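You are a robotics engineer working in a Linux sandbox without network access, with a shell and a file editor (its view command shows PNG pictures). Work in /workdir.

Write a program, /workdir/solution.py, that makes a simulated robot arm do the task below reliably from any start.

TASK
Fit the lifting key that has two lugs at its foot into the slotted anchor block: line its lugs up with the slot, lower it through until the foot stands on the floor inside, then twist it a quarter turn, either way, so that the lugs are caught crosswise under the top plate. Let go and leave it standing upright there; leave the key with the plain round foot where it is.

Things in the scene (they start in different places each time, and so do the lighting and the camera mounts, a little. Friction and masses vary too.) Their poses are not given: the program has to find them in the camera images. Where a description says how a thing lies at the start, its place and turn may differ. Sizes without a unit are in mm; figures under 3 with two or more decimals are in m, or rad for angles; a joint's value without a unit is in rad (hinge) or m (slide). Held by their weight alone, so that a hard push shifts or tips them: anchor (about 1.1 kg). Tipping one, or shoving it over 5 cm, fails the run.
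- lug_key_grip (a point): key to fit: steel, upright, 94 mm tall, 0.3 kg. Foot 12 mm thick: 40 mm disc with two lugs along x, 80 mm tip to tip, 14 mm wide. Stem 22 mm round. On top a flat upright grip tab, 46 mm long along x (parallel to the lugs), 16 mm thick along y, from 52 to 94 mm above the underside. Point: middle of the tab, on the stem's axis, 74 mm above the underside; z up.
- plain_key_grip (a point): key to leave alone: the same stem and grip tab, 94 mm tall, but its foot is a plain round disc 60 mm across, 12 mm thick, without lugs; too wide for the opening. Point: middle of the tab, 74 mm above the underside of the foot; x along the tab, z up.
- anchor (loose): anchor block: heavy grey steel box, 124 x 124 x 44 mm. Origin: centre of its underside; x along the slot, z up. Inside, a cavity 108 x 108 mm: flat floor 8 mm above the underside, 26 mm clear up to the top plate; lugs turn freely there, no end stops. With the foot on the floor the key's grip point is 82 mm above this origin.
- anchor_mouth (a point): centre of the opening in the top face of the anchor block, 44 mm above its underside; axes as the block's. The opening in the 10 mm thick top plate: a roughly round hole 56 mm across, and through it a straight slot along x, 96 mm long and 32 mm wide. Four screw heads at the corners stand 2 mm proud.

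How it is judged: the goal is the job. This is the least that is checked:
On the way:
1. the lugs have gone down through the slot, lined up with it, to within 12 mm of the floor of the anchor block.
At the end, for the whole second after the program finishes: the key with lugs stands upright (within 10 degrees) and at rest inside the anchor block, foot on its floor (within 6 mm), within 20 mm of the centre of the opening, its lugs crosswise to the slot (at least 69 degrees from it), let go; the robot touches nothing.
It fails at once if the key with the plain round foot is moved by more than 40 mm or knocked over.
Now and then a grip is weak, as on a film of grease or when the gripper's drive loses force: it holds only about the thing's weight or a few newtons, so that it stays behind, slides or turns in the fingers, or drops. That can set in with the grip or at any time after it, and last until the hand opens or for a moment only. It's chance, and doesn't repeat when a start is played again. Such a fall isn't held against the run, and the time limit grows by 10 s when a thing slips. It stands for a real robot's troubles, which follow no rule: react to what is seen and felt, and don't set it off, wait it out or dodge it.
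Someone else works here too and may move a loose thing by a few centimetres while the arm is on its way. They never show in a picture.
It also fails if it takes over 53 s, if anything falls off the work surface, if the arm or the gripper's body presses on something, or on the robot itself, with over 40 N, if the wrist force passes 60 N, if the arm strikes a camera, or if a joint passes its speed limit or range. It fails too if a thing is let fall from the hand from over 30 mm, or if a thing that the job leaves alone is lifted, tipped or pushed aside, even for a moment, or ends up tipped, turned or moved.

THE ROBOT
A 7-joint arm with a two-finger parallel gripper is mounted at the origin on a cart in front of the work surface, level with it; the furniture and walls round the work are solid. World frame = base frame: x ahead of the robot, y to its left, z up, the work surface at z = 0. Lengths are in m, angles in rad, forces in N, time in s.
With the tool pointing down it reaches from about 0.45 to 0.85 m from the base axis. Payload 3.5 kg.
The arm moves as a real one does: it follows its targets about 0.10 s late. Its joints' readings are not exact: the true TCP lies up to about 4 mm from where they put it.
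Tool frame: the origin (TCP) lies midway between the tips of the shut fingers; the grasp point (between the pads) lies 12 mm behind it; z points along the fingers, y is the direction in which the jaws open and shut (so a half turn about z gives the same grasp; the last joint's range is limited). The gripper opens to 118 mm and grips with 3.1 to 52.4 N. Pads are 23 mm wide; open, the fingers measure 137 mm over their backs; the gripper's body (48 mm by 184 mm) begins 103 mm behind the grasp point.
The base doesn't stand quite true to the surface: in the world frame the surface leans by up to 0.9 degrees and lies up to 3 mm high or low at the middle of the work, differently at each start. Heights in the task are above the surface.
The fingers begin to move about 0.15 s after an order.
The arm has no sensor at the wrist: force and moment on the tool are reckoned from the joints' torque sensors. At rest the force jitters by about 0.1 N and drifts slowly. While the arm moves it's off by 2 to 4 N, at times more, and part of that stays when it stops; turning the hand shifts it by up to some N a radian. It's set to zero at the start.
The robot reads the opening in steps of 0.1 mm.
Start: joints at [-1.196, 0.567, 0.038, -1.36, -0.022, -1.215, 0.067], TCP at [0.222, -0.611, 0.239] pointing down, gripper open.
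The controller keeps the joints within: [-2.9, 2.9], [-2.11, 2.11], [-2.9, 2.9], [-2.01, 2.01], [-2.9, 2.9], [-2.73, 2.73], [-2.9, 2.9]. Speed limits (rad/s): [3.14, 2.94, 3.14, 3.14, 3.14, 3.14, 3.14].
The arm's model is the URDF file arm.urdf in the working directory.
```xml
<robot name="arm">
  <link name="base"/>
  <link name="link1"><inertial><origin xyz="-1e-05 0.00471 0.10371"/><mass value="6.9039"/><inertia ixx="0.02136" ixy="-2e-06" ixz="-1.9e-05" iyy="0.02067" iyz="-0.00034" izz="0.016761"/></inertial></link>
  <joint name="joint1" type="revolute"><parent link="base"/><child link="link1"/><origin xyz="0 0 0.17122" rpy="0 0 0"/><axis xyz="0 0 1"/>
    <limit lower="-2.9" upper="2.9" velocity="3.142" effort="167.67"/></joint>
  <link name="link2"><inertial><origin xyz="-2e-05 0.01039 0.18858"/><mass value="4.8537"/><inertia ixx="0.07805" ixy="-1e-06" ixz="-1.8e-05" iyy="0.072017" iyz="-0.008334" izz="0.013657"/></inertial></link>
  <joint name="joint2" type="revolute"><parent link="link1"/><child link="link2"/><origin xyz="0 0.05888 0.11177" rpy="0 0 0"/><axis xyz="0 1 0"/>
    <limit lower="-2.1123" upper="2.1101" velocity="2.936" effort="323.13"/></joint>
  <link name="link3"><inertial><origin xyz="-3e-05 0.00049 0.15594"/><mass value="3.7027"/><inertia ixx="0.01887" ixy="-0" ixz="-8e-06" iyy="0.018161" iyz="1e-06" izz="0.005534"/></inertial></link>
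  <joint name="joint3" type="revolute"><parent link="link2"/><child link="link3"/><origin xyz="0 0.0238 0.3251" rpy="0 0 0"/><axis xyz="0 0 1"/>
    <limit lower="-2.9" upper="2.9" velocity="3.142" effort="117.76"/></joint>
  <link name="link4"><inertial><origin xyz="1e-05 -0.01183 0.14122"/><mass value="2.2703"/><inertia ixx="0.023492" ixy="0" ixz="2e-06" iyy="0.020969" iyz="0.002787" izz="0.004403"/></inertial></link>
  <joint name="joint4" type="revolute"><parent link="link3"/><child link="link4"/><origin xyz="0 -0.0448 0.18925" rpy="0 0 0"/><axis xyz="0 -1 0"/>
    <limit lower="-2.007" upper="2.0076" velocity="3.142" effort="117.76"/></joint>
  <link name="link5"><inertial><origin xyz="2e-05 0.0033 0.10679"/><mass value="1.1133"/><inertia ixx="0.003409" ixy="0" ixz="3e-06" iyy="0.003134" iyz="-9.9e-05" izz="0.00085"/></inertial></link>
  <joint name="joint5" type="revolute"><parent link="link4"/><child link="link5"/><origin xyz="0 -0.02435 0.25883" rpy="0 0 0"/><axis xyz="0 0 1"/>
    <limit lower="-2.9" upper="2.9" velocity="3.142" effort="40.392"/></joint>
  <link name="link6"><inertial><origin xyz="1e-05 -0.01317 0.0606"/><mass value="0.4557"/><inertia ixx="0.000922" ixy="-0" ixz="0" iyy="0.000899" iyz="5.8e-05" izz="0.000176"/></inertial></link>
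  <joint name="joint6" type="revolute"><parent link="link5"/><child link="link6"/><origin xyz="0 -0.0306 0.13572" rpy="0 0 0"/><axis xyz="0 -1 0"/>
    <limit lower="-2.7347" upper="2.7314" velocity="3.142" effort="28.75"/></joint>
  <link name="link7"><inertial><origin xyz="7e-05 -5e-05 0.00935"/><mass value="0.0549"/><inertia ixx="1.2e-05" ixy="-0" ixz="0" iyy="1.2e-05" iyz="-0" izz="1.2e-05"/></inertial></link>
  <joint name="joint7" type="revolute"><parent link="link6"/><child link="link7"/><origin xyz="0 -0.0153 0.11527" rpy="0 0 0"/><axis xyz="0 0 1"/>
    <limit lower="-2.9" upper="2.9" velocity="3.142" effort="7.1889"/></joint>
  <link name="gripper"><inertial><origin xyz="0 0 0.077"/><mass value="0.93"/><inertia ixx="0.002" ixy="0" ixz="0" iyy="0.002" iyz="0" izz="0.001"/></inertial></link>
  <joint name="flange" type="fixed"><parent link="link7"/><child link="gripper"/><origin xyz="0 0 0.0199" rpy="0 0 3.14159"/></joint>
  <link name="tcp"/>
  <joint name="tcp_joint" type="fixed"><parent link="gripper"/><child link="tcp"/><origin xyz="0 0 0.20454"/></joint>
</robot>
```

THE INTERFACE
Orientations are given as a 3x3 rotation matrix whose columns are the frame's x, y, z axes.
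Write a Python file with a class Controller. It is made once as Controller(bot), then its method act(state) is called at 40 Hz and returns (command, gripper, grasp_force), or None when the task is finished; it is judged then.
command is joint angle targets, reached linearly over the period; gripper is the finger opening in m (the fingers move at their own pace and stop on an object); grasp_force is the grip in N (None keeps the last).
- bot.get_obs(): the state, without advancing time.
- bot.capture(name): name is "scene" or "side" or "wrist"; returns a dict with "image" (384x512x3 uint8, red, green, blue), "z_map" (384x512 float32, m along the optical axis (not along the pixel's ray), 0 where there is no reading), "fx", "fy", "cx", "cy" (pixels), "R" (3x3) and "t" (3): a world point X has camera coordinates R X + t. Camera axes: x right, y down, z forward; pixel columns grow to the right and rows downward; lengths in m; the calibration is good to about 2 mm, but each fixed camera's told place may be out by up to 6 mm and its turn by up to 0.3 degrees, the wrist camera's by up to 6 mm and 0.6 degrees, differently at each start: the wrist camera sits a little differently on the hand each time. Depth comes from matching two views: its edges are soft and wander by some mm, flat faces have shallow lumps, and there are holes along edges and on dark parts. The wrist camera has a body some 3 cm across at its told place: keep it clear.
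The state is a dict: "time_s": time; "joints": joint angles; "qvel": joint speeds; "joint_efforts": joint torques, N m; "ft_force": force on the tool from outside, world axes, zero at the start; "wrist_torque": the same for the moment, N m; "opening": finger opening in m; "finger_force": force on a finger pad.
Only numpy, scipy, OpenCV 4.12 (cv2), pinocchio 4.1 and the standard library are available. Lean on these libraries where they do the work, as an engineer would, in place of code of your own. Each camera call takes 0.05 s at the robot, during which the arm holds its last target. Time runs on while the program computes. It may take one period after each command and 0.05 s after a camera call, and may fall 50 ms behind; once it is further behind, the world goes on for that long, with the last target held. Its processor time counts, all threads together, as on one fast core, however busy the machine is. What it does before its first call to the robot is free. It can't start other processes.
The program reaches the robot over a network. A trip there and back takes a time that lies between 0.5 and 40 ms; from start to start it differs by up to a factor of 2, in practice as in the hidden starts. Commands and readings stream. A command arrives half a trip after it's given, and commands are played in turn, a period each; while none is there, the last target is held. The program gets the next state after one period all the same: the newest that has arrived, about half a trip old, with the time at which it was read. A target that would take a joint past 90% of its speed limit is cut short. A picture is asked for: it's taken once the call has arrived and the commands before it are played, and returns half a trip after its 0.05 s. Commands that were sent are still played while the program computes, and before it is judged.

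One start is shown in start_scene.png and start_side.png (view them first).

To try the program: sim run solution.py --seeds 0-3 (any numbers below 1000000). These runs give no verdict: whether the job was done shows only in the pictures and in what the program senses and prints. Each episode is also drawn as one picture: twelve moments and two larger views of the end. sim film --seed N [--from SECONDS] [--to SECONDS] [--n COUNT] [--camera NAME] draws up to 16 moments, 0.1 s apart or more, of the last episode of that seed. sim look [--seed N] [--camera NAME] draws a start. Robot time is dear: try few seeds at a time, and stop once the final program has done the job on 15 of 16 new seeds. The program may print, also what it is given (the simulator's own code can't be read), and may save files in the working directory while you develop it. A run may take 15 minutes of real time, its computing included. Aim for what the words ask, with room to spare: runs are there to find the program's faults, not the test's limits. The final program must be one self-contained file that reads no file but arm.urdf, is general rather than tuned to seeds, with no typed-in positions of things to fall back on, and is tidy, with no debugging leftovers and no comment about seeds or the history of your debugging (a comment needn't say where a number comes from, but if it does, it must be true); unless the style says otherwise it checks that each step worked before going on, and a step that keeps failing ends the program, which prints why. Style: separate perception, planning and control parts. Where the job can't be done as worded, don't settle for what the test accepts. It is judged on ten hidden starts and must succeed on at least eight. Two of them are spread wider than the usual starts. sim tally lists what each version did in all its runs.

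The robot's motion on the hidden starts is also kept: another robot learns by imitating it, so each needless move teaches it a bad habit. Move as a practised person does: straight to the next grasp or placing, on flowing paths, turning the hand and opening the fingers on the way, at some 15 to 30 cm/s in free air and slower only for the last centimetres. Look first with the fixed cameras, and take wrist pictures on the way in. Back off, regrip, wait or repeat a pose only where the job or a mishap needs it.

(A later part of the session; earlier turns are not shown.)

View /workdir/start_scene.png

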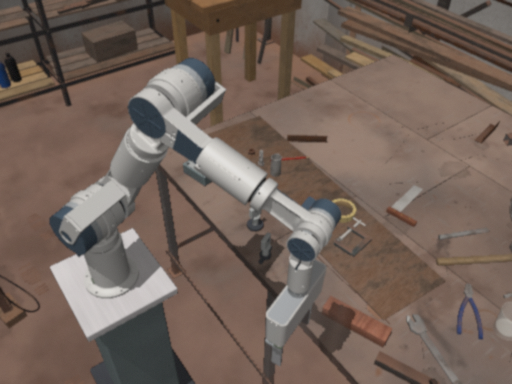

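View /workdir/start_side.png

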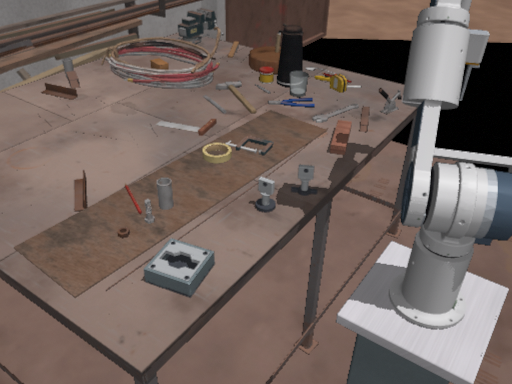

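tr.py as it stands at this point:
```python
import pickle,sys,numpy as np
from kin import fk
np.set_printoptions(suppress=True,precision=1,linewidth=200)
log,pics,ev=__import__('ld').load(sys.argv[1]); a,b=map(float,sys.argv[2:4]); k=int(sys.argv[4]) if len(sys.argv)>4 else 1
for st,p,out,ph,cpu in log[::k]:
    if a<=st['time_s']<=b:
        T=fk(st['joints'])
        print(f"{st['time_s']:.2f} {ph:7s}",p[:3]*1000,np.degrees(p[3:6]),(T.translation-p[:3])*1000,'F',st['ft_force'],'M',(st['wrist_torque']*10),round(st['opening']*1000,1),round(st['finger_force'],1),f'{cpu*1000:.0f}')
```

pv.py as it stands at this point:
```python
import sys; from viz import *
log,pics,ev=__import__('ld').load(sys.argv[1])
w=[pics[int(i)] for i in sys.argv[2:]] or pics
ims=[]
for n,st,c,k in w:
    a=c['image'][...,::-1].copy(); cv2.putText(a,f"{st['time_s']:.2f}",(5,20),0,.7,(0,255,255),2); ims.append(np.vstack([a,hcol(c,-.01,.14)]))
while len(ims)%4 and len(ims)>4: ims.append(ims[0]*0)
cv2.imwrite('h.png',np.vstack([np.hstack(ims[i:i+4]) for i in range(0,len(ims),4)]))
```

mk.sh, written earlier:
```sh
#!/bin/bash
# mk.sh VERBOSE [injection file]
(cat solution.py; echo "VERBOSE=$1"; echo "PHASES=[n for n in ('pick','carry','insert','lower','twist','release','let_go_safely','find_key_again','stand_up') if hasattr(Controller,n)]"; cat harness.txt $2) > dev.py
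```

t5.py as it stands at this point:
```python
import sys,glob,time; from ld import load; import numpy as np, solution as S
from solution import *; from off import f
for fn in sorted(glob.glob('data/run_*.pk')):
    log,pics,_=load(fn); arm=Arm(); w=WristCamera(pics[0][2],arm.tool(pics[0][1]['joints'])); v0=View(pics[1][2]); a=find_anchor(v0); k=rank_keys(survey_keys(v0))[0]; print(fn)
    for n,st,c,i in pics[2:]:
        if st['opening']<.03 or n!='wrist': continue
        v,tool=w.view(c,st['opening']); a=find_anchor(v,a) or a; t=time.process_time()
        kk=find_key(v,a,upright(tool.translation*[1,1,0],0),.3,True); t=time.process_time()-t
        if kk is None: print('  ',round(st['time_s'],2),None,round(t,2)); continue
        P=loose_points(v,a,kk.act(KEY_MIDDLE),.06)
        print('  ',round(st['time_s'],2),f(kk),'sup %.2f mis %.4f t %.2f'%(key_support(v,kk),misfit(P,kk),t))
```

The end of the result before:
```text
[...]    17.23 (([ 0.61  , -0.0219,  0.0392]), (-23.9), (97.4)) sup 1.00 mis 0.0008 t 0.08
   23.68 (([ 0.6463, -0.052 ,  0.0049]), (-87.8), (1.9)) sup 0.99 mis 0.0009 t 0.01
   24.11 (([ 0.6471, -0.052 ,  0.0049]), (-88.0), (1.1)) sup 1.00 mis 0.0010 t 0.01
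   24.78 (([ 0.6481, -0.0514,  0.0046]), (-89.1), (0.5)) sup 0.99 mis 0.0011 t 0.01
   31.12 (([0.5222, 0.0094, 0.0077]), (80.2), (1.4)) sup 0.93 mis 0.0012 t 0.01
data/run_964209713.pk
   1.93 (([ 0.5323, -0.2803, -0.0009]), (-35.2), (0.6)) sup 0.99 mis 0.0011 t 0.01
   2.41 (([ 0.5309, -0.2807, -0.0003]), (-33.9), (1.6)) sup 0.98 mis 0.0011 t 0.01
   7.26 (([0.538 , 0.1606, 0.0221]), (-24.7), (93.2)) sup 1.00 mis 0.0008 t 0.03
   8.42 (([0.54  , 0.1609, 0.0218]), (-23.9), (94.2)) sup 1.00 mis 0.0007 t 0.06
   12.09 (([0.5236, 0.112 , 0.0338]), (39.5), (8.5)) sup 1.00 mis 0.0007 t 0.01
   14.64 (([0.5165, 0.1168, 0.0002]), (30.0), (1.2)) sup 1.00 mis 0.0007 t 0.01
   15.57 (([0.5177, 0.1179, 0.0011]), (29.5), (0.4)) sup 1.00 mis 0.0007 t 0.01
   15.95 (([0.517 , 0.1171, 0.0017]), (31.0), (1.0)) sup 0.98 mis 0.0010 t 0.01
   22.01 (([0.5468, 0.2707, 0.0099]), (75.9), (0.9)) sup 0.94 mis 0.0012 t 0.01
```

```bash
cd /workdir; rm data/run_*.pk; F='^    [0-9.]+ (carry|insert|lower|twist|release|pick|find_key_again|let_go_safely|stand_up)$'
cat > inj_a.txt <<'E'
def _inject(s,out):
    if not hasattr(s,'n'): s.n=0; s.anchor=s.anchor*upright([.03,-.03,0],.3)
    if s.n==0 and s.phase=='lower': s.n=1; s.motion.go(s.motion.goal+np.r_[0,.018,0,0,0,0,0]); s.note('INJECT miss')
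    return out
Controller.inject=_inject
E
cat > inj_b.txt <<'E'
def _inject(s,out):
    if not hasattr(s,'n'): s.n=0
    if s.n==0 and s.phase=='twist' and s.state['time_s']-s.t0>.7: s.n=1; s.motion.hold(s.motion.pose); s.motion.go(s.motion.goal+np.r_[-.014,0,0,0,0,0,0],at_least=.8); s.note('INJECT stop')
    return (out[0],out[1],3.1) if s.phase in('insert','lower','twist') else out
Controller.inject=_inject
E
./mk.sh 1 inj_a.txt; sim run dev.py --seeds 22,27 | grep -v -E "$F" | cut -c1-170
./mk.sh 1 inj_b.txt; sim run dev.py --seeds 20,21 | grep -v -E "$F" | cut -c1-170
./mk.sh 0 inj_drop.txt; sim run dev.py --seeds 17,23,24,28,29,31 | cut -c1-170
```

```text
seed 22: ran (13.04 s, 0.11 s of it while the program computed)
  peaks (forces smoothed over 0.04 s; joint_speed as a share of its limit): {'wrist_N': 33.35, 'joint_speed': 0.48}
  printed:
    data/run_358150263.pk
    0.00    survey True K [519.6 -43.8  -3.1] yaw 165 tilt 0.0 A [512.5  77.5  -5.2] yaw 12 tilt 0.0 H None
    2.32    look_at_key True K [525.5 -50.9  -4.4] yaw 174 tilt 0.3 A [519.2  69.4  -5.5] yaw 8 tilt 0.0 H None
    2.83    look_at_key True K [525.4 -51.6  -4.3] yaw 172 tilt 1.2 A [518.9  70.1  -5.4] yaw 8 tilt 0.0 H None
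    4.64    look_at_slot True K [521.7 -47.9  51.1] yaw 172 tilt 0.8 A [519.1  70.1  -5.4] yaw 8 tilt 0.0 H [-0.6  0.1 61.8]
    5.21    look_at_slot True K [524.   41.6  67.7] yaw -176 tilt 0.1 A [518.7  71.2  -5.3] yaw 8 tilt 0.0 H [-0.1  0.3 61.9]
    5.21 INJECT miss
    5.89    look_at_slot True K [519.   87.4  38.6] yaw -172 tilt 0.4 A [518.5  71.2  -5.3] yaw 8 tilt 0.0 H [-0.5  0.2 60.6]
    5.9 s: the foot has not gone through the slot; lining up again
    6.2 s: the hand ran into something
    7.0 s: the hand ran into something
    7.0 s: the hand ran into something
    7.96    look_at_key True K [513.7  82.2   3.9] yaw -175 tilt 3.2 A [520.2  71.1  -5. ] yaw 8 tilt 0.0 H None
    8.32    look_at_key True K [513.3  78.7   3.3] yaw -172 tilt 1.2 A [519.3  71.3  -5.2] yaw 9 tilt 0.0 H None
    11.68    look_at_key True K [513.7  79.    3.1] yaw 99 tilt 1.4 A [518.4  71.2  -4.9] yaw 9 tilt 0.0 H None
    11.7 s: done: the key stands locked in the anchor
    final [-3.5  8.5  8. ] 90 1.4 anchor [ 0.518  0.071 -0.005] pics 10
seed 27: ran (12.48 s, 0.11 s of it while the program computed)
  peaks (forces smoothed over 0.04 s; joint_speed as a share of its limit): {'wrist_N': 26.18, 'joint_speed': 0.48}; upsets: ['lug_key was moved 32 mm at 1.3 s']
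  printed:
    data/run_358222033.pk
    0.00    survey True K [ 433.9 -238.7   -9.4] yaw 150 tilt 0.0 A [482.9 235.1  -2.7] yaw 169 tilt 0.0 H None
    1.69    look_at_key True K [ 417.2 -224.1   -3.5] yaw 161 tilt 0.3 A [459.  270.1   3.2] yaw -173 tilt 0.0 H None
    2.09    look_at_key True K [ 417.7 -223.6   -3.1] yaw 160 tilt 0.4 A [459.  270.1   3.2] yaw -173 tilt 0.0 H None
    5.29    look_at_slot True K [447.2 118.1  77.4] yaw 179 tilt 1.0 A [491.4 227.5   1.2] yaw 170 tilt 0.0 H [ 1.4  0.3 61.6]
    5.82    look_at_slot True K [475.  225.6  75.6] yaw 176 tilt 0.7 A [490.5 229.    2. ] yaw 170 tilt 0.0 H [ 1.1  0.2 61.7]
    5.82 INJECT miss
    6.50    look_at_slot True K [492.8 249.   45.7] yaw 170 tilt 0.8 A [490.8 229.5   2. ] yaw 169 tilt 0.0 H [ 1.1 -0.1 61.3]
    6.5 s: the foot has not gone through the slot; lining up again
    7.20    look_at_slot True K [490.  246.4  78.5] yaw 170 tilt 0.8 A [491.2 229.3   1.9] yaw 169 tilt 0.0 H [ 0.1 -0.2 56.7]
    7.45    look_at_slot True K [489.3 246.3  78.9] yaw 170 tilt 0.5 A [490.1 229.8   2. ] yaw 170 tilt 0.0 H [-0.2  0.3 56.7]
    8.96    look_at_slot True K [490.6 229.5   9.7] yaw 170 tilt 0.8 A [490.8 229.5   1.7] yaw 170 tilt 0.0 H [ 0.2  0.5 56.7]
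    11.13    look_at_key True K [492.6 229.7  10. ] yaw -101 tilt 1.8 A [491.9 230.6   2. ] yaw 169 tilt 0.0 H None
    11.1 s: done: the key stands locked in the anchor
    final [-0.9  0.8  8.1] 89 1.8 anchor [0.492 0.231 0.002] pics 11
seed 22 drawn, picture: /workdir/pics/film_60_22.png
seed 27 drawn, picture: /workdir/pics/film_60_27.png
2 run
seed 20: ran (16.46 s, 0.1 s of it while the program computed)
  peaks (forces smoothed over 0.04 s; joint_speed as a share of its limit): {'wrist_N': 5.88, 'joint_speed': 0.48}; upsets: ['lug_key was moved 26 mm at 1.6 s']
  printed:
    data/run_901549027.pk
    0.00    survey True K [ 506.1 -213.3    6.8] yaw 30 tilt 0.0 A [522.7 168.8   0.5] yaw 1 tilt 0.0 H None
    2.21    look_at_key True K [ 485.5 -205.1    2.7] yaw 27 tilt 1.8 A [522.7 168.8  -3.6] yaw 1 tilt 0.0 H None
    2.53    look_at_key True K [ 485.2 -203.4    2.9] yaw 30 tilt 0.8 A [522.7 168.8  -3.6] yaw 1 tilt 0.0 H None
    5.83    look_at_slot True K [513.7  89.7  70.4] yaw 149 tilt 0.8 A [523.1 164.6  -0.7] yaw 0 tilt 0.0 H [ 0.1 -0.2 61.8]
    6.17    look_at_slot True K [520.1 142.3  71.7] yaw 171 tilt 0.4 A [522.9 164.8  -0.9] yaw 1 tilt 0.0 H [ 0.6 -0.1 61.7]
    7.59    look_at_slot True K [523.5 165.    7.9] yaw -179 tilt 0.1 A [522.9 164.2  -0.8] yaw 0 tilt 0.0 H [ 1.  -0.  61.7]
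    8.29 INJECT stop
    9.89    look_at_key True K [508.2 164.9   7.5] yaw -135 tilt 0.7 A [523.5 164.   -0.8] yaw 1 tilt 0.0 H None
    9.9 s: the key is not seen locked in the anchor
    10.65    look_at_key True K [507.4 165.2   7.5] yaw -136 tilt 0.5 A [523.2 163.6  -0.9] yaw 1 tilt 0.0 H None
    11.00    look_at_key True K [508.1 164.7   7.5] yaw -134 tilt 0.8 A [523.3 163.8  -0.8] yaw 1 tilt 0.0 H None
    15.10    look_at_key True K [524.1 163.7   7.6] yaw -90 tilt 0.8 A [523.9 163.9  -0.5] yaw 1 tilt 0.0 H None
    15.1 s: done: the key stands locked in the anchor
    final [ 0.2 -0.2  8.1] -91 0.8 anchor [ 0.524  0.164 -0.001] pics 11
seed 21: ran (16.71 s, 0.1 s of it while the program computed)
  peaks (forces smoothed over 0.04 s; joint_speed as a share of its limit): {'wrist_N': 6.14, 'joint_speed': 0.48}
  printed:
    data/run_903373979.pk
    0.00    survey True K [437.5 -41.7  -4.6] yaw 135 tilt 0.0 A [499.1 288.6  -8.2] yaw 157 tilt 0.0 H None
    2.63    look_at_key True K [447.  -57.6   3.4] yaw 144 tilt 1.5 A [499.1 288.6  -0.2] yaw 157 tilt 0.0 H None
    2.93    look_at_key True K [446.5 -57.3   3.6] yaw 144 tilt 1.9 A [499.1 288.6  -0.2] yaw 157 tilt 0.0 H None
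    5.73    look_at_slot True K [483.7 185.8  72.1] yaw 153 tilt 0.3 A [511.1 281.5  -0.8] yaw 156 tilt 0.0 H [-0.4  0.5 62.2]
    6.07    look_at_slot True K [500.7 255.8  72.3] yaw 155 tilt 0.2 A [511.  282.8  -0.5] yaw 156 tilt 0.0 H [-0.2  0.5 62.3]
    7.49    look_at_slot True K [510.5 283.5   8.3] yaw 156 tilt 0.5 A [511.4 282.9  -0.1] yaw 156 tilt 0.0 H [-0.6  0.8 62.2]
    8.19 INJECT stop
    9.79    look_at_key True K [496.8 282.    8.3] yaw -157 tilt 0.6 A [511.9 282.7  -0.1] yaw 156 tilt 0.0 H None
    9.8 s: the key is not seen locked in the anchor
    10.53    look_at_key True K [497.  281.2   8.2] yaw -157 tilt 1.1 A [512.  282.6  -0.1] yaw 156 tilt 0.0 H None
    10.88    look_at_key True K [497.  281.6   8.4] yaw -159 tilt 0.9 A [511.8 282.7  -0. ] yaw 157 tilt 0.0 H None
    15.35    look_at_key True K [512.1 280.2   8.1] yaw -112 tilt 0.3 A [512.6 283.9  -0. ] yaw 156 tilt 0.0 H None
    15.3 s: done: the key stands locked in the anchor
    final [-1.   3.6  8.2] 92 0.3 anchor [ 0.513  0.284 -0.   ] pics 11
seed 20 drawn, picture: /workdir/pics/film_62_20.png
seed 21 drawn, picture: /workdir/pics/film_62_21.png
2 run
seed 17: ran (11.41 s, 0.11 s of it while the program computed)
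  peaks (forces smoothed over 0.04 s; joint_speed as a share of its limit): {'wrist_N': 5.23, 'joint_speed': 0.49}
  printed:
    data/run_445998109.pk
    5.4 s: the key slipped out of the fingers
    10.1 s: done: the key stands locked in the anchor
    final [-8.4 -5.8  8.1] 89 1.3 anchor [0.503 0.11  0.006] pics 10
seed 23: ran (14.35 s, 0.12 s of it while the program computed)
  peaks (forces smoothed over 0.04 s; joint_speed as a share of its limit): {'wrist_N': 18.18, 'joint_speed': 0.48}; upsets: ['lug_key was moved 27 mm at 1.1 s']
  printed:
    data/run_631678371.pk
    5.3 s: the key slipped out of the fingers
    13.0 s: done: the key stands locked in the anchor
    final [ 1.5 -1.   7.8] 88 1.1 anchor [0.508 0.132 0.006] pics 10
seed 24: ran (13.26 s, 0.15 s of it while the program computed)
  peaks (forces smoothed over 0.04 s; joint_speed as a share of its limit): {'wrist_N': 8.75, 'joint_speed': 0.48}; upsets: ['lug_key was moved 35 mm at 1.6 s']
  printed:
    data/run_567487525.pk
    6.5 s: the slot and the held key cannot be made out
    11.9 s: done: the key stands locked in the anchor
    final [-8.4 -1.5  8.2] 91 0.6 anchor [ 0.519  0.178 -0.   ] pics 11
seed 28: ran (20.03 s, 0.1 s of it while the program computed)
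  peaks (forces smoothed over 0.04 s; joint_speed as a share of its limit): {'wrist_N': 32.61, 'joint_speed': 0.48}
  printed:
    data/run_436005821.pk
    7.0 s: the foot has not gone through the slot; lining up again
    8.2 s: the slot and the held key cannot be made out
    14.8 s: the key is not seen locked in the anchor
    17.9 s: the key is not seen locked in the anchor
    18.7 s: done: the key stands locked in the anchor
    final [-2.7 11.2  8.2] -90 1.5 anchor [ 0.524  0.224 -0.002] pics 18
seed 29: ran (14.64 s, 0.11 s of it while the program computed)
  peaks (forces smoothed over 0.04 s; joint_speed as a share of its limit): {'wrist_N': 16.09, 'joint_speed': 0.48}
  printed:
    data/run_363713789.pk
    5.6 s: the key slipped out of the fingers
    13.3 s: done: the key stands locked in the anchor
    final [0.9 0.5 8.1] -89 1.1 anchor [ 0.521  0.198 -0.001] pics 10
seed 31: ran (16.19 s, 0.1 s of it while the program computed)
  peaks (forces smoothed over 0.04 s; joint_speed as a share of its limit): {'wrist_N': 26.42, 'joint_speed': 0.48}; upsets: ['lug_key was moved 18 mm at 1.8 s']
  printed:
    data/run_941691308.pk
    4.0 s: the key slipped out of the fingers
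    7.5 s: the key slipped out of the fingers
    14.8 s: done: the key stands locked in the anchor
    final [-3.8 -3.   8.4] 91 1.1 anchor [ 0.486  0.028 -0.001] pics 14
seed 17 drawn, picture: /workdir/pics/film_68_17.png
seed 23 drawn, picture: /workdir/pics/film_68_23.png
seed 24 drawn, picture: /workdir/pics/film_68_24.png
seed 28 drawn, picture: /workdir/pics/film_68_28.png
seed 29 drawn, picture: /workdir/pics/film_68_29.png
seed 31 drawn, picture: /workdir/pics/film_68_31.png
6 run
```

```bash
cd /workdir; python3 tr.py data/run_358150263.pk 5.7 7.3 2; sed -i "s/glob.glob('data\/run_\*.pk')/sys.argv[1:]/; s/print('  ',round(st\['time_s'\],2),f(kk)/print('  ',round(st['time_s'],2),f(a.actInv(kk))/" t5.py; python3 t5.py data/run_436005821.pk; python3 tr.py data/run_436005821.pk 6.2 15 8; python3 pv.py data/run_436005821.pk 6 7 8 11
```

View /workdir/h.png

```text
5.72 lower   [518.8  89.5 103.8] [8.2 0.  0. ] [ 1.1 -0.6 13.1] F [ 2.1 -1.4 -0.6] M [ 1.7 -4.3 -5.2] 16.0 15.9 0
5.77 lower   [518.8  89.5  99.3] [8.2 0.  0. ] [ 0.7 -1.  12.4] F [ 2.4 -1.6 -1. ] M [ 1.1 -4.6 -5.2] 16.0 15.9 0
5.82 lower   [518.8  89.5  94.8] [8.2 0.  0. ] [ 0.4 -1.3 11.8] F [ 1.9 -2.3 -1.9] M [-0.7 -3.  -5.1] 16.0 15.9 0
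5.87 lower   [518.8  89.5  90.3] [8.2 0.  0. ] [ 0.3 -1.3 11.4] F [ 1.8 -2.2 -1.7] M [-0.7 -2.9 -4.6] 16.0 15.9 0
5.98 lower   [518.8  89.5 101.8] [8.2 0.  0. ] [ 2.1 -1.2 -7.3] F [-0.9 -3.3 34.1] M [-3.9  2.8 -4. ] 16.0 16.0 0
6.03 lower   [518.8  89.5 102.4] [8.2 0.  0. ] [ 2.2 -1.1 -8.3] F [ 2.9 -3.2 10.2] M [-4.4 -6.1 -3.8] 16.0 17.0 0
6.08 lower   [518.8  89.5 103.7] [8.2 0.  0. ] [ 1.2 -1.  -8.4] F [ 2.4 -1.  -0.6] M [ 0.7 -3.8 -3.1] 16.0 16.9 0
6.13 lower   [518.8  89.5 106. ] [8.2 0.  0. ] [-0.5 -1.3 -9.1] F [ 1.5 -0.8 -1.4] M [ 1.1 -2.9 -3.2] 16.0 16.9 0
6.18 lower   [518.8  89.5 109.2] [8.2 0.  0. ] [ -1.8  -1.4 -10.6] F [ 1.8 -0.4 -2.1] M [ 1.  -2.9 -3. ] 16.0 16.9 0
6.23 let_go_safely [515.6  87.9 100.5] [ 8.3  0.4 -0.2] [0. 0. 0.] F [ 1.8 -0.9 -1.9] M [ 1.4 -3.6 -3.3] 16.0 16.9 0
6.28 let_go_safely [515.6  87.9 100.5] [ 8.3  0.4 -0.2] [-0.8 -0.   2.8] F [ 0.5 -1.   0.2] M [ 0.7 -1.2 -3. ] 16.0 16.9 0
6.33 let_go_safely [515.6  87.9 100.5] [ 8.3  0.4 -0.2] [-0.7  0.   3.2] F [ 1.2 -0.7 -2.8] M [ 1.  -2.2 -3.4] 16.0 16.9 0
6.38 let_go_safely [515.6  87.9 100.5] [ 8.3  0.4 -0.2] [-0.7  0.   3. ] F [ 0.8 -0.7 -2.5] M [ 1.  -1.8 -3.2] 16.0 16.9 0
6.43 let_go_safely [515.6  87.9 100.5] [ 8.3  0.4 -0.2] [-0.1  0.1  2.7] F [ 1.9 -0.3 -1.7] M [ 1.8 -3.6 -3.2] 16.0 16.9 0
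6.48 let_go_safely [515.6  87.9 100.4] [ 8.3  0.4 -0.2] [0.3 0.2 2.4] F [ 1.9 -0.5 -1.7] M [ 1.6 -3.7 -3.5] 16.0 16.9 0
6.53 let_go_safely [515.6  87.9 100.2] [ 8.3  0.4 -0.2] [0.5 0.2 2.4] F [ 1.8 -0.8 -1.5] M [ 1.2 -3.3 -3.5] 16.0 16.9 0
6.58 let_go_safely [515.6  87.9  99.7] [ 8.3  0.4 -0.2] [0.6 0.2 2.6] F [ 1.7 -0.9 -1.6] M [ 1.2 -3.4 -3.4] 16.0 16.9 1
6.63 let_go_safely [515.6  87.9  99. ] [ 8.3  0.4 -0.2] [0.8 0.2 2.9] F [ 1.9 -1.1 -1.3] M [ 1.2 -3.6 -3.9] 16.0 16.9 0
6.68 let_go_safely [515.6  87.9  97.9] [ 8.3  0.4 -0.2] [1.  0.3 3.5] F [ 1.6 -1.  -1.1] M [ 1.5 -3.6 -3.6] 16.0 16.9 0
6.73 let_go_safely [515.6  87.9  96.7] [ 8.3  0.4 -0.2] [1.4 0.3 4.1] F [ 1.8 -0.7 -1.1] M [ 1.7 -3.6 -3.5] 16.0 16.9 0
6.78 let_go_safely [515.6  87.9  95.2] [ 8.3  0.4 -0.2] [1.8 0.3 4.6] F [ 2.4 -0.7 -1. ] M [ 1.7 -4.5 -3.6] 16.0 16.9 0
6.83 let_go_safely [515.6  87.9  93.7] [ 8.3  0.4 -0.2] [1.6 0.2 4.7] F [ 2.9 -1.1 -1.3] M [ 1.  -4.7 -5.3] 16.0 16.9 0
6.88 let_go_safely [515.6  87.9  92.2] [ 8.3  0.4 -0.2] [ 1.1 -0.   4.5] F [ 2.5 -1.1 -1.5] M [ 0.8 -4.2 -4.9] 16.0 16.9 0
6.93 let_go_safely [515.6  87.9  90.7] [ 8.3  0.4 -0.2] [ 0.7 -0.1  4.2] F [ 2.4 -1.2 -1.3] M [ 1.2 -4.2 -4.3] 16.0 16.9 0
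6.98 release [515.6  87.9  96.1] [ 8.3  0.4 -0.2] [ 0.5 -0.1 -2.3] F [-2.4 -2.2 39.1] M [-0.8  5.5 -4.1] 16.0 17.8 0
7.03 find_key_again [516.2  87.8  93.7] [ 8.3  0.4 -0.2] [ 0.  0. -0.] F [-0.3 -2.2 38.5] M [-1.4  1.8 -3.8] 16.0 20.1 0
7.08 find_key_again [516.2  87.8  94.2] [ 8.3  0.4 -0.2] [-0.  -0.  -0.4] F [ 0.3 -2.1 33.1] M [-0.8  0.3 -3.6] 16.0 19.9 0
7.13 find_key_again [516.2  87.8  95.7] [ 8.3  0.4 -0.2] [-0.1  0.  -2.1] F [ 2.5 -1.2 15. ] M [-0.1 -6.4 -3.7] 16.8 5.7 0
7.18 find_key_again [516.2  87.8  98.9] [ 8.3  0.4 -0.2] [-0.2  0.1 -5.4] F [ 2.8 -0.5  1.5] M [ 1.6 -4.3 -3.8] 23.8 0.0 0
7.23 find_key_again [516.2  87.8 104. ] [ 8.3  0.4 -0.2] [ -0.3   0.1 -10.5] F [ 2.2 -0.6  1.2] M [ 1.4 -3.7 -3.9] 33.7 0.0 0
7.28 find_key_again [516.2  87.8 111. ] [ 8.3  0.4 -0.2] [ -1.  -0. -17.] F [ 3.  -0.7  0.3] M [ 0.9 -4.5 -3.9] 44.8 0.1 0
data/run_436005821.pk
   1.41 (array([-0.2299,  0.5445, -0.0006]), np.float64(39.4), np.float64(0.9)) sup 0.98 mis 0.0011 t 0.01
   1.86 (array([-0.2275,  0.5449, -0.0005]), np.float64(37.6), np.float64(0.1)) sup 0.98 mis 0.0011 t 0.01
   10.93 (array([-0.0013,  0.0123,  0.0084]), np.float64(0.4), np.float64(0.9)) sup 0.95 mis 0.0012 t 0.01
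   10.93 (array([-0.0012,  0.0116,  0.0085]), np.float64(3.1), np.float64(0.4)) sup 0.97 mis 0.0012 t 0.01
   11.47 (array([-0.0012,  0.0111,  0.0086]), np.float64(1.9), np.float64(0.5)) sup 0.95 mis 0.0011 t 0.01
   14.77 (array([-0.0012,  0.0122,  0.0083]), np.float64(88.4), np.float64(0.5)) sup 0.98 mis 0.0010 t 0.01
   15.52 (array([-0.0022,  0.0122,  0.0081]), np.float64(-89.0), np.float64(1.2)) sup 0.98 mis 0.0012 t 0.01
   15.88 (array([-0.0027,  0.0113,  0.0082]), np.float64(89.2), np.float64(1.9)) sup 0.98 mis 0.0012 t 0.01
   17.93 (array([-0.002 ,  0.0122,  0.0083]), np.float64(89.8), np.float64(1.0)) sup 0.98 mis 0.0010 t 0.01
   18.68 (array([-0.0026,  0.0114,  0.0082]), np.float64(-89.9), np.float64(1.5)) sup 0.98 mis 0.0014 t 0.01
6.42 lower   [521.8 234.7 155.7] [-27.1   2.2   0. ] [-3.8  2.2 -9. ] F [ 1.9  1.6 -3.8] M [-0.5  0.9  2.3] 15.8 15.4 0
6.62 lower   [515.2 238.3 154.4] [-26.9   3.2   0. ] [ 3.3 -2.2  3.2] F [ 2.   0.8 -1.8] M [-2.4 -0.2  2. ] 15.8 15.4 0
6.82 lower   [515.  238.4 137.3] [-26.9   3.2   0. ] [ 3.2 -0.1 16.1] F [ 1.4  1.2 -1.2] M [-1.5 -0.9  1.5] 15.8 15.3 0
7.02 lower   [515.  238.4 133.5] [-26.9   3.2   0. ] [ 1.1 -0.6 -2. ] F [ 0.2  4.7 29.9] M [ 9.3 -3.7  1.4] 15.8 17.5 59
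7.28 lower   [515.  238.4 139. ] [-26.9   3.2   0. ] [-0.1 -0.4 -9. ] F [ 2.1  0.8 -0.8] M [-4.2  0.6  2.9] 16.3 14.9 0
7.47 lower   [515.  238.4 154.7] [-26.9   3.2   0. ] [ -2.6  -1.8 -13. ] F [ 0.7  1.2 -2.9] M [-2.5 -0.2  1.5] 16.3 14.8 0
7.67 lower   [515.  238.4 162.1] [-26.9   3.2   0. ] [ 0.1 -1.1 -2.8] F [-0.5 -0.1 -1.7] M [-1.  -2.1 -0.7] 16.3 14.8 0
7.92 lower   [515.  238.4 162.2] [-26.9   3.2   0. ] [ 0.2 -1.3  0.1] F [-0.6  0.9 -2.2] M [-2.2 -1.9 -0. ] 16.3 14.8 0
8.18 let_go_safely [515.  238.4 162.2] [-26.9   3.2   0. ] [-0.1  0.   0.2] F [-0.9  1.5 -2.5] M [-2.2 -2.3 -0.4] 16.3 14.7 53
8.43 let_go_safely [515.  238.4 162.2] [-26.9   3.2   0. ] [-0.1  0.3  0.2] F [-0.9  1.4 -2.5] M [-2.6 -2.4 -0.2] 16.3 14.8 0
8.63 let_go_safely [515.  238.4 160.7] [-26.9   3.2   0. ] [-0.1  0.3  1.7] F [-0.9  1.4 -2.5] M [-2.6 -2.3 -0.3] 16.3 14.8 0
8.83 let_go_safely [515.  238.4 155.4] [-26.9   3.2   0. ] [0.3 0.5 6.7] F [-1.4  1.5 -1.9] M [-3.8 -1.7 -0.2] 16.3 14.9 0
9.03 let_go_safely [515.  238.4 149.4] [-26.9   3.2   0. ] [1.9 1.1 5.9] F [-1.   1.  -2.9] M [-2.  -2.1 -0.6] 16.3 14.8 0
9.23 let_go_safely [515.  238.4 143.4] [-26.9   3.2   0. ] [0.6 0.3 4. ] F [-0.9  0.5 -2.7] M [-1.3 -2.2 -0.6] 16.3 14.8 0
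9.43 let_go_safely [515.  238.4 137.4] [-26.9   3.2   0. ] [0.3 0.  3.6] F [-1.2  0.7 -2.6] M [-1.4 -2.6 -1. ] 16.3 14.8 0
9.63 let_go_safely [515.  238.4 131.4] [-26.9   3.2   0. ] [ 0.3 -0.2  3.5] F [-0.5  1.2 -2.9] M [-1.7 -1.6 -0. ] 16.3 14.8 0
9.83 let_go_safely [515.  238.4 125.4] [-26.9   3.2   0. ] [ 0.3 -0.2  3.5] F [-1.5  2.6  0.8] M [ 0.8 -1.9 -0.4] 16.3 15.2 0
10.03 release [515.  238.4 130.5] [-26.9   3.2   0. ] [ 1.1  0.6 -2.7] F [-2.   0.8 -0.6] M [-2.  -0.1  0.1] 18.1 0.1 0
10.23 find_key_again [515.4 238.2 138.3] [-26.9   3.2   0. ] [ -1.3  -0.2 -10.3] F [ 0.   1.5 -0.5] M [-2.2 -0.9  0.5] 55.7 0.0 0
10.43 find_key_again [516.9 237.4 170. ] [-26.9   3.2   0. ] [ -4.2   0.6 -23.1] F [-0.5  1.5 -0.4] M [-1.8 -1.2  0.1] 60.4 0.0 0
10.63 find_key_again [518.1 236.8 193.5] [-26.9   3.2   0. ] [ -3.3   3.  -12. ] F [-0.8  0.5  1.7] M [-2.  -1.8 -0.5] 60.5 0.0 0
10.83 find_key_again [518.2 236.7 195.4] [-26.9   3.2   0. ] [-1.7  2.5 -0.7] F [-0.5  0.2  0.9] M [-1.1 -1.3 -0.5] 60.5 0.0 0
11.14 pick    [518.2 235.4 192.3] [-26.7   3.    0. ] [-0.5  1.6  2.9] F [-0.2  0.4  0.9] M [-1.7 -1.   0. ] 60.5 0.0 0
11.34 pick    [518.4 222.  161.6] [-25.2   1.3   0. ] [ 3.1 10.8 25.8] F [0.5 1.2 1.1] M [-0.8  0.   0.6] 60.0 0.0 0
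11.59 pick    [518.6 212.  134.6] [-24.7   0.1   0. ] [ 1.6  4.1 13.8] F [-0.3  1.7  1.3] M [-3.9 -0.6  1. ] 60.0 0.0 0
11.79 pick    [518.7 211.9 120.4] [-25.4   0.    0. ] [ 1.2  0.7 12. ] F [-0.5  1.8  1.1] M [-3.3 -1.   0.4] 60.0 0.0 0
11.99 pick    [518.7 211.9  95. ] [-25.4   0.    0. ] [ 0.8  0.4 15.7] F [-0.2  2.6  0.1] M [-3.3 -0.2  1. ] 60.0 0.0 0
12.19 pick    [518.7 211.9  73.7] [-25.4   0.    0. ] [-0.1 -0.  10.2] F [-0.6  0.7  0.8] M [-1.9 -1.3 -0.3] 60.0 0.0 0
12.39 pick    [518.7 211.9  69. ] [-25.4   0.    0. ] [-0.4 -0.2  0.4] F [-1.2  1.   1.7] M [-3.6 -2.6 -0.7] 58.3 0.0 0
12.59 pick    [518.7 211.9  69. ] [-25.4   0.    0. ] [ 0.   0.  -0.3] F [-1.3  0.7  2.1] M [-3.  -2.6 -1.1] 17.8 0.0 0
12.79 twist   [518.7 211.9  69. ] [-21.8   0.    0. ] [ 0.   0.  -0.3] F [-1.4  0.5  1. ] M [-2.8 -2.5 -1.3] 16.0 16.0 0
12.99 twist   [518.7 211.9  69. ] [-6.  0.  0.] [ 0.   0.  -0.3] F [-1.9  0.3  0.4] M [-2.4 -2.6 -1.6] 16.0 16.0 0
13.19 twist   [518.7 211.9  69. ] [11.2  0.   0. ] [ 0.   0.  -0.3] F [-2.8  1.3  2.2] M [-4.8 -4.5 -0.4] 16.0 16.0 0
13.39 twist   [518.7 211.9  69. ] [28.3  0.   0. ] [ 0.   0.  -0.3] F [-0.3  1.3  4.2] M [-5.2 -2.9  1.8] 16.0 16.0 1
13.59 twist   [518.7 211.9  69. ] [45.5  0.   0. ] [ 0.1  0.  -0.3] F [-0.5  1.1  4.8] M [-4.2 -2.6  1.7] 16.0 16.0 0
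13.79 twist   [518.7 211.9  69. ] [60.4  0.   0. ] [ 0.1  0.  -0.3] F [-1.   1.1  5.7] M [-5.3 -1.8  2.2] 16.0 16.0 0
13.99 release [518.7 211.9  69. ] [62.7  0.   0. ] [ 0.1  0.  -0.3] F [-1.9  1.9  5.4] M [-6.5 -2.6  3.4] 16.0 16.0 0
14.19 release [518.7 211.9  71.1] [62.7  0.   0. ] [ 0.   0.1 -2.4] F [-1.1  3.2  1.5] M [-3.2 -2.8  3.8] 41.0 0.0 0
14.39 release [518.7 211.9  95.1] [62.7  0.   0. ] [ -3.3  -1.6 -21.4] F [-1.9  3.1  0.8] M [-3.7 -3.3  4.4] 59.6 0.0 0
14.59 release [518.7 211.9 126.6] [62.7  0.   0. ] [ -2.6  -1.2 -19.2] F [-2.   1.5  1. ] M [-1.6 -3.5  2.7] 60.0 0.0 1
14.84 find_key_again [518.7 211.9 134.6] [62.7  0.   0. ] [-0.8 -0.4 -1.8] F [-3.3  1.9  1.5] M [-1.7 -5.3  3.4] 60.0 0.0 0
```

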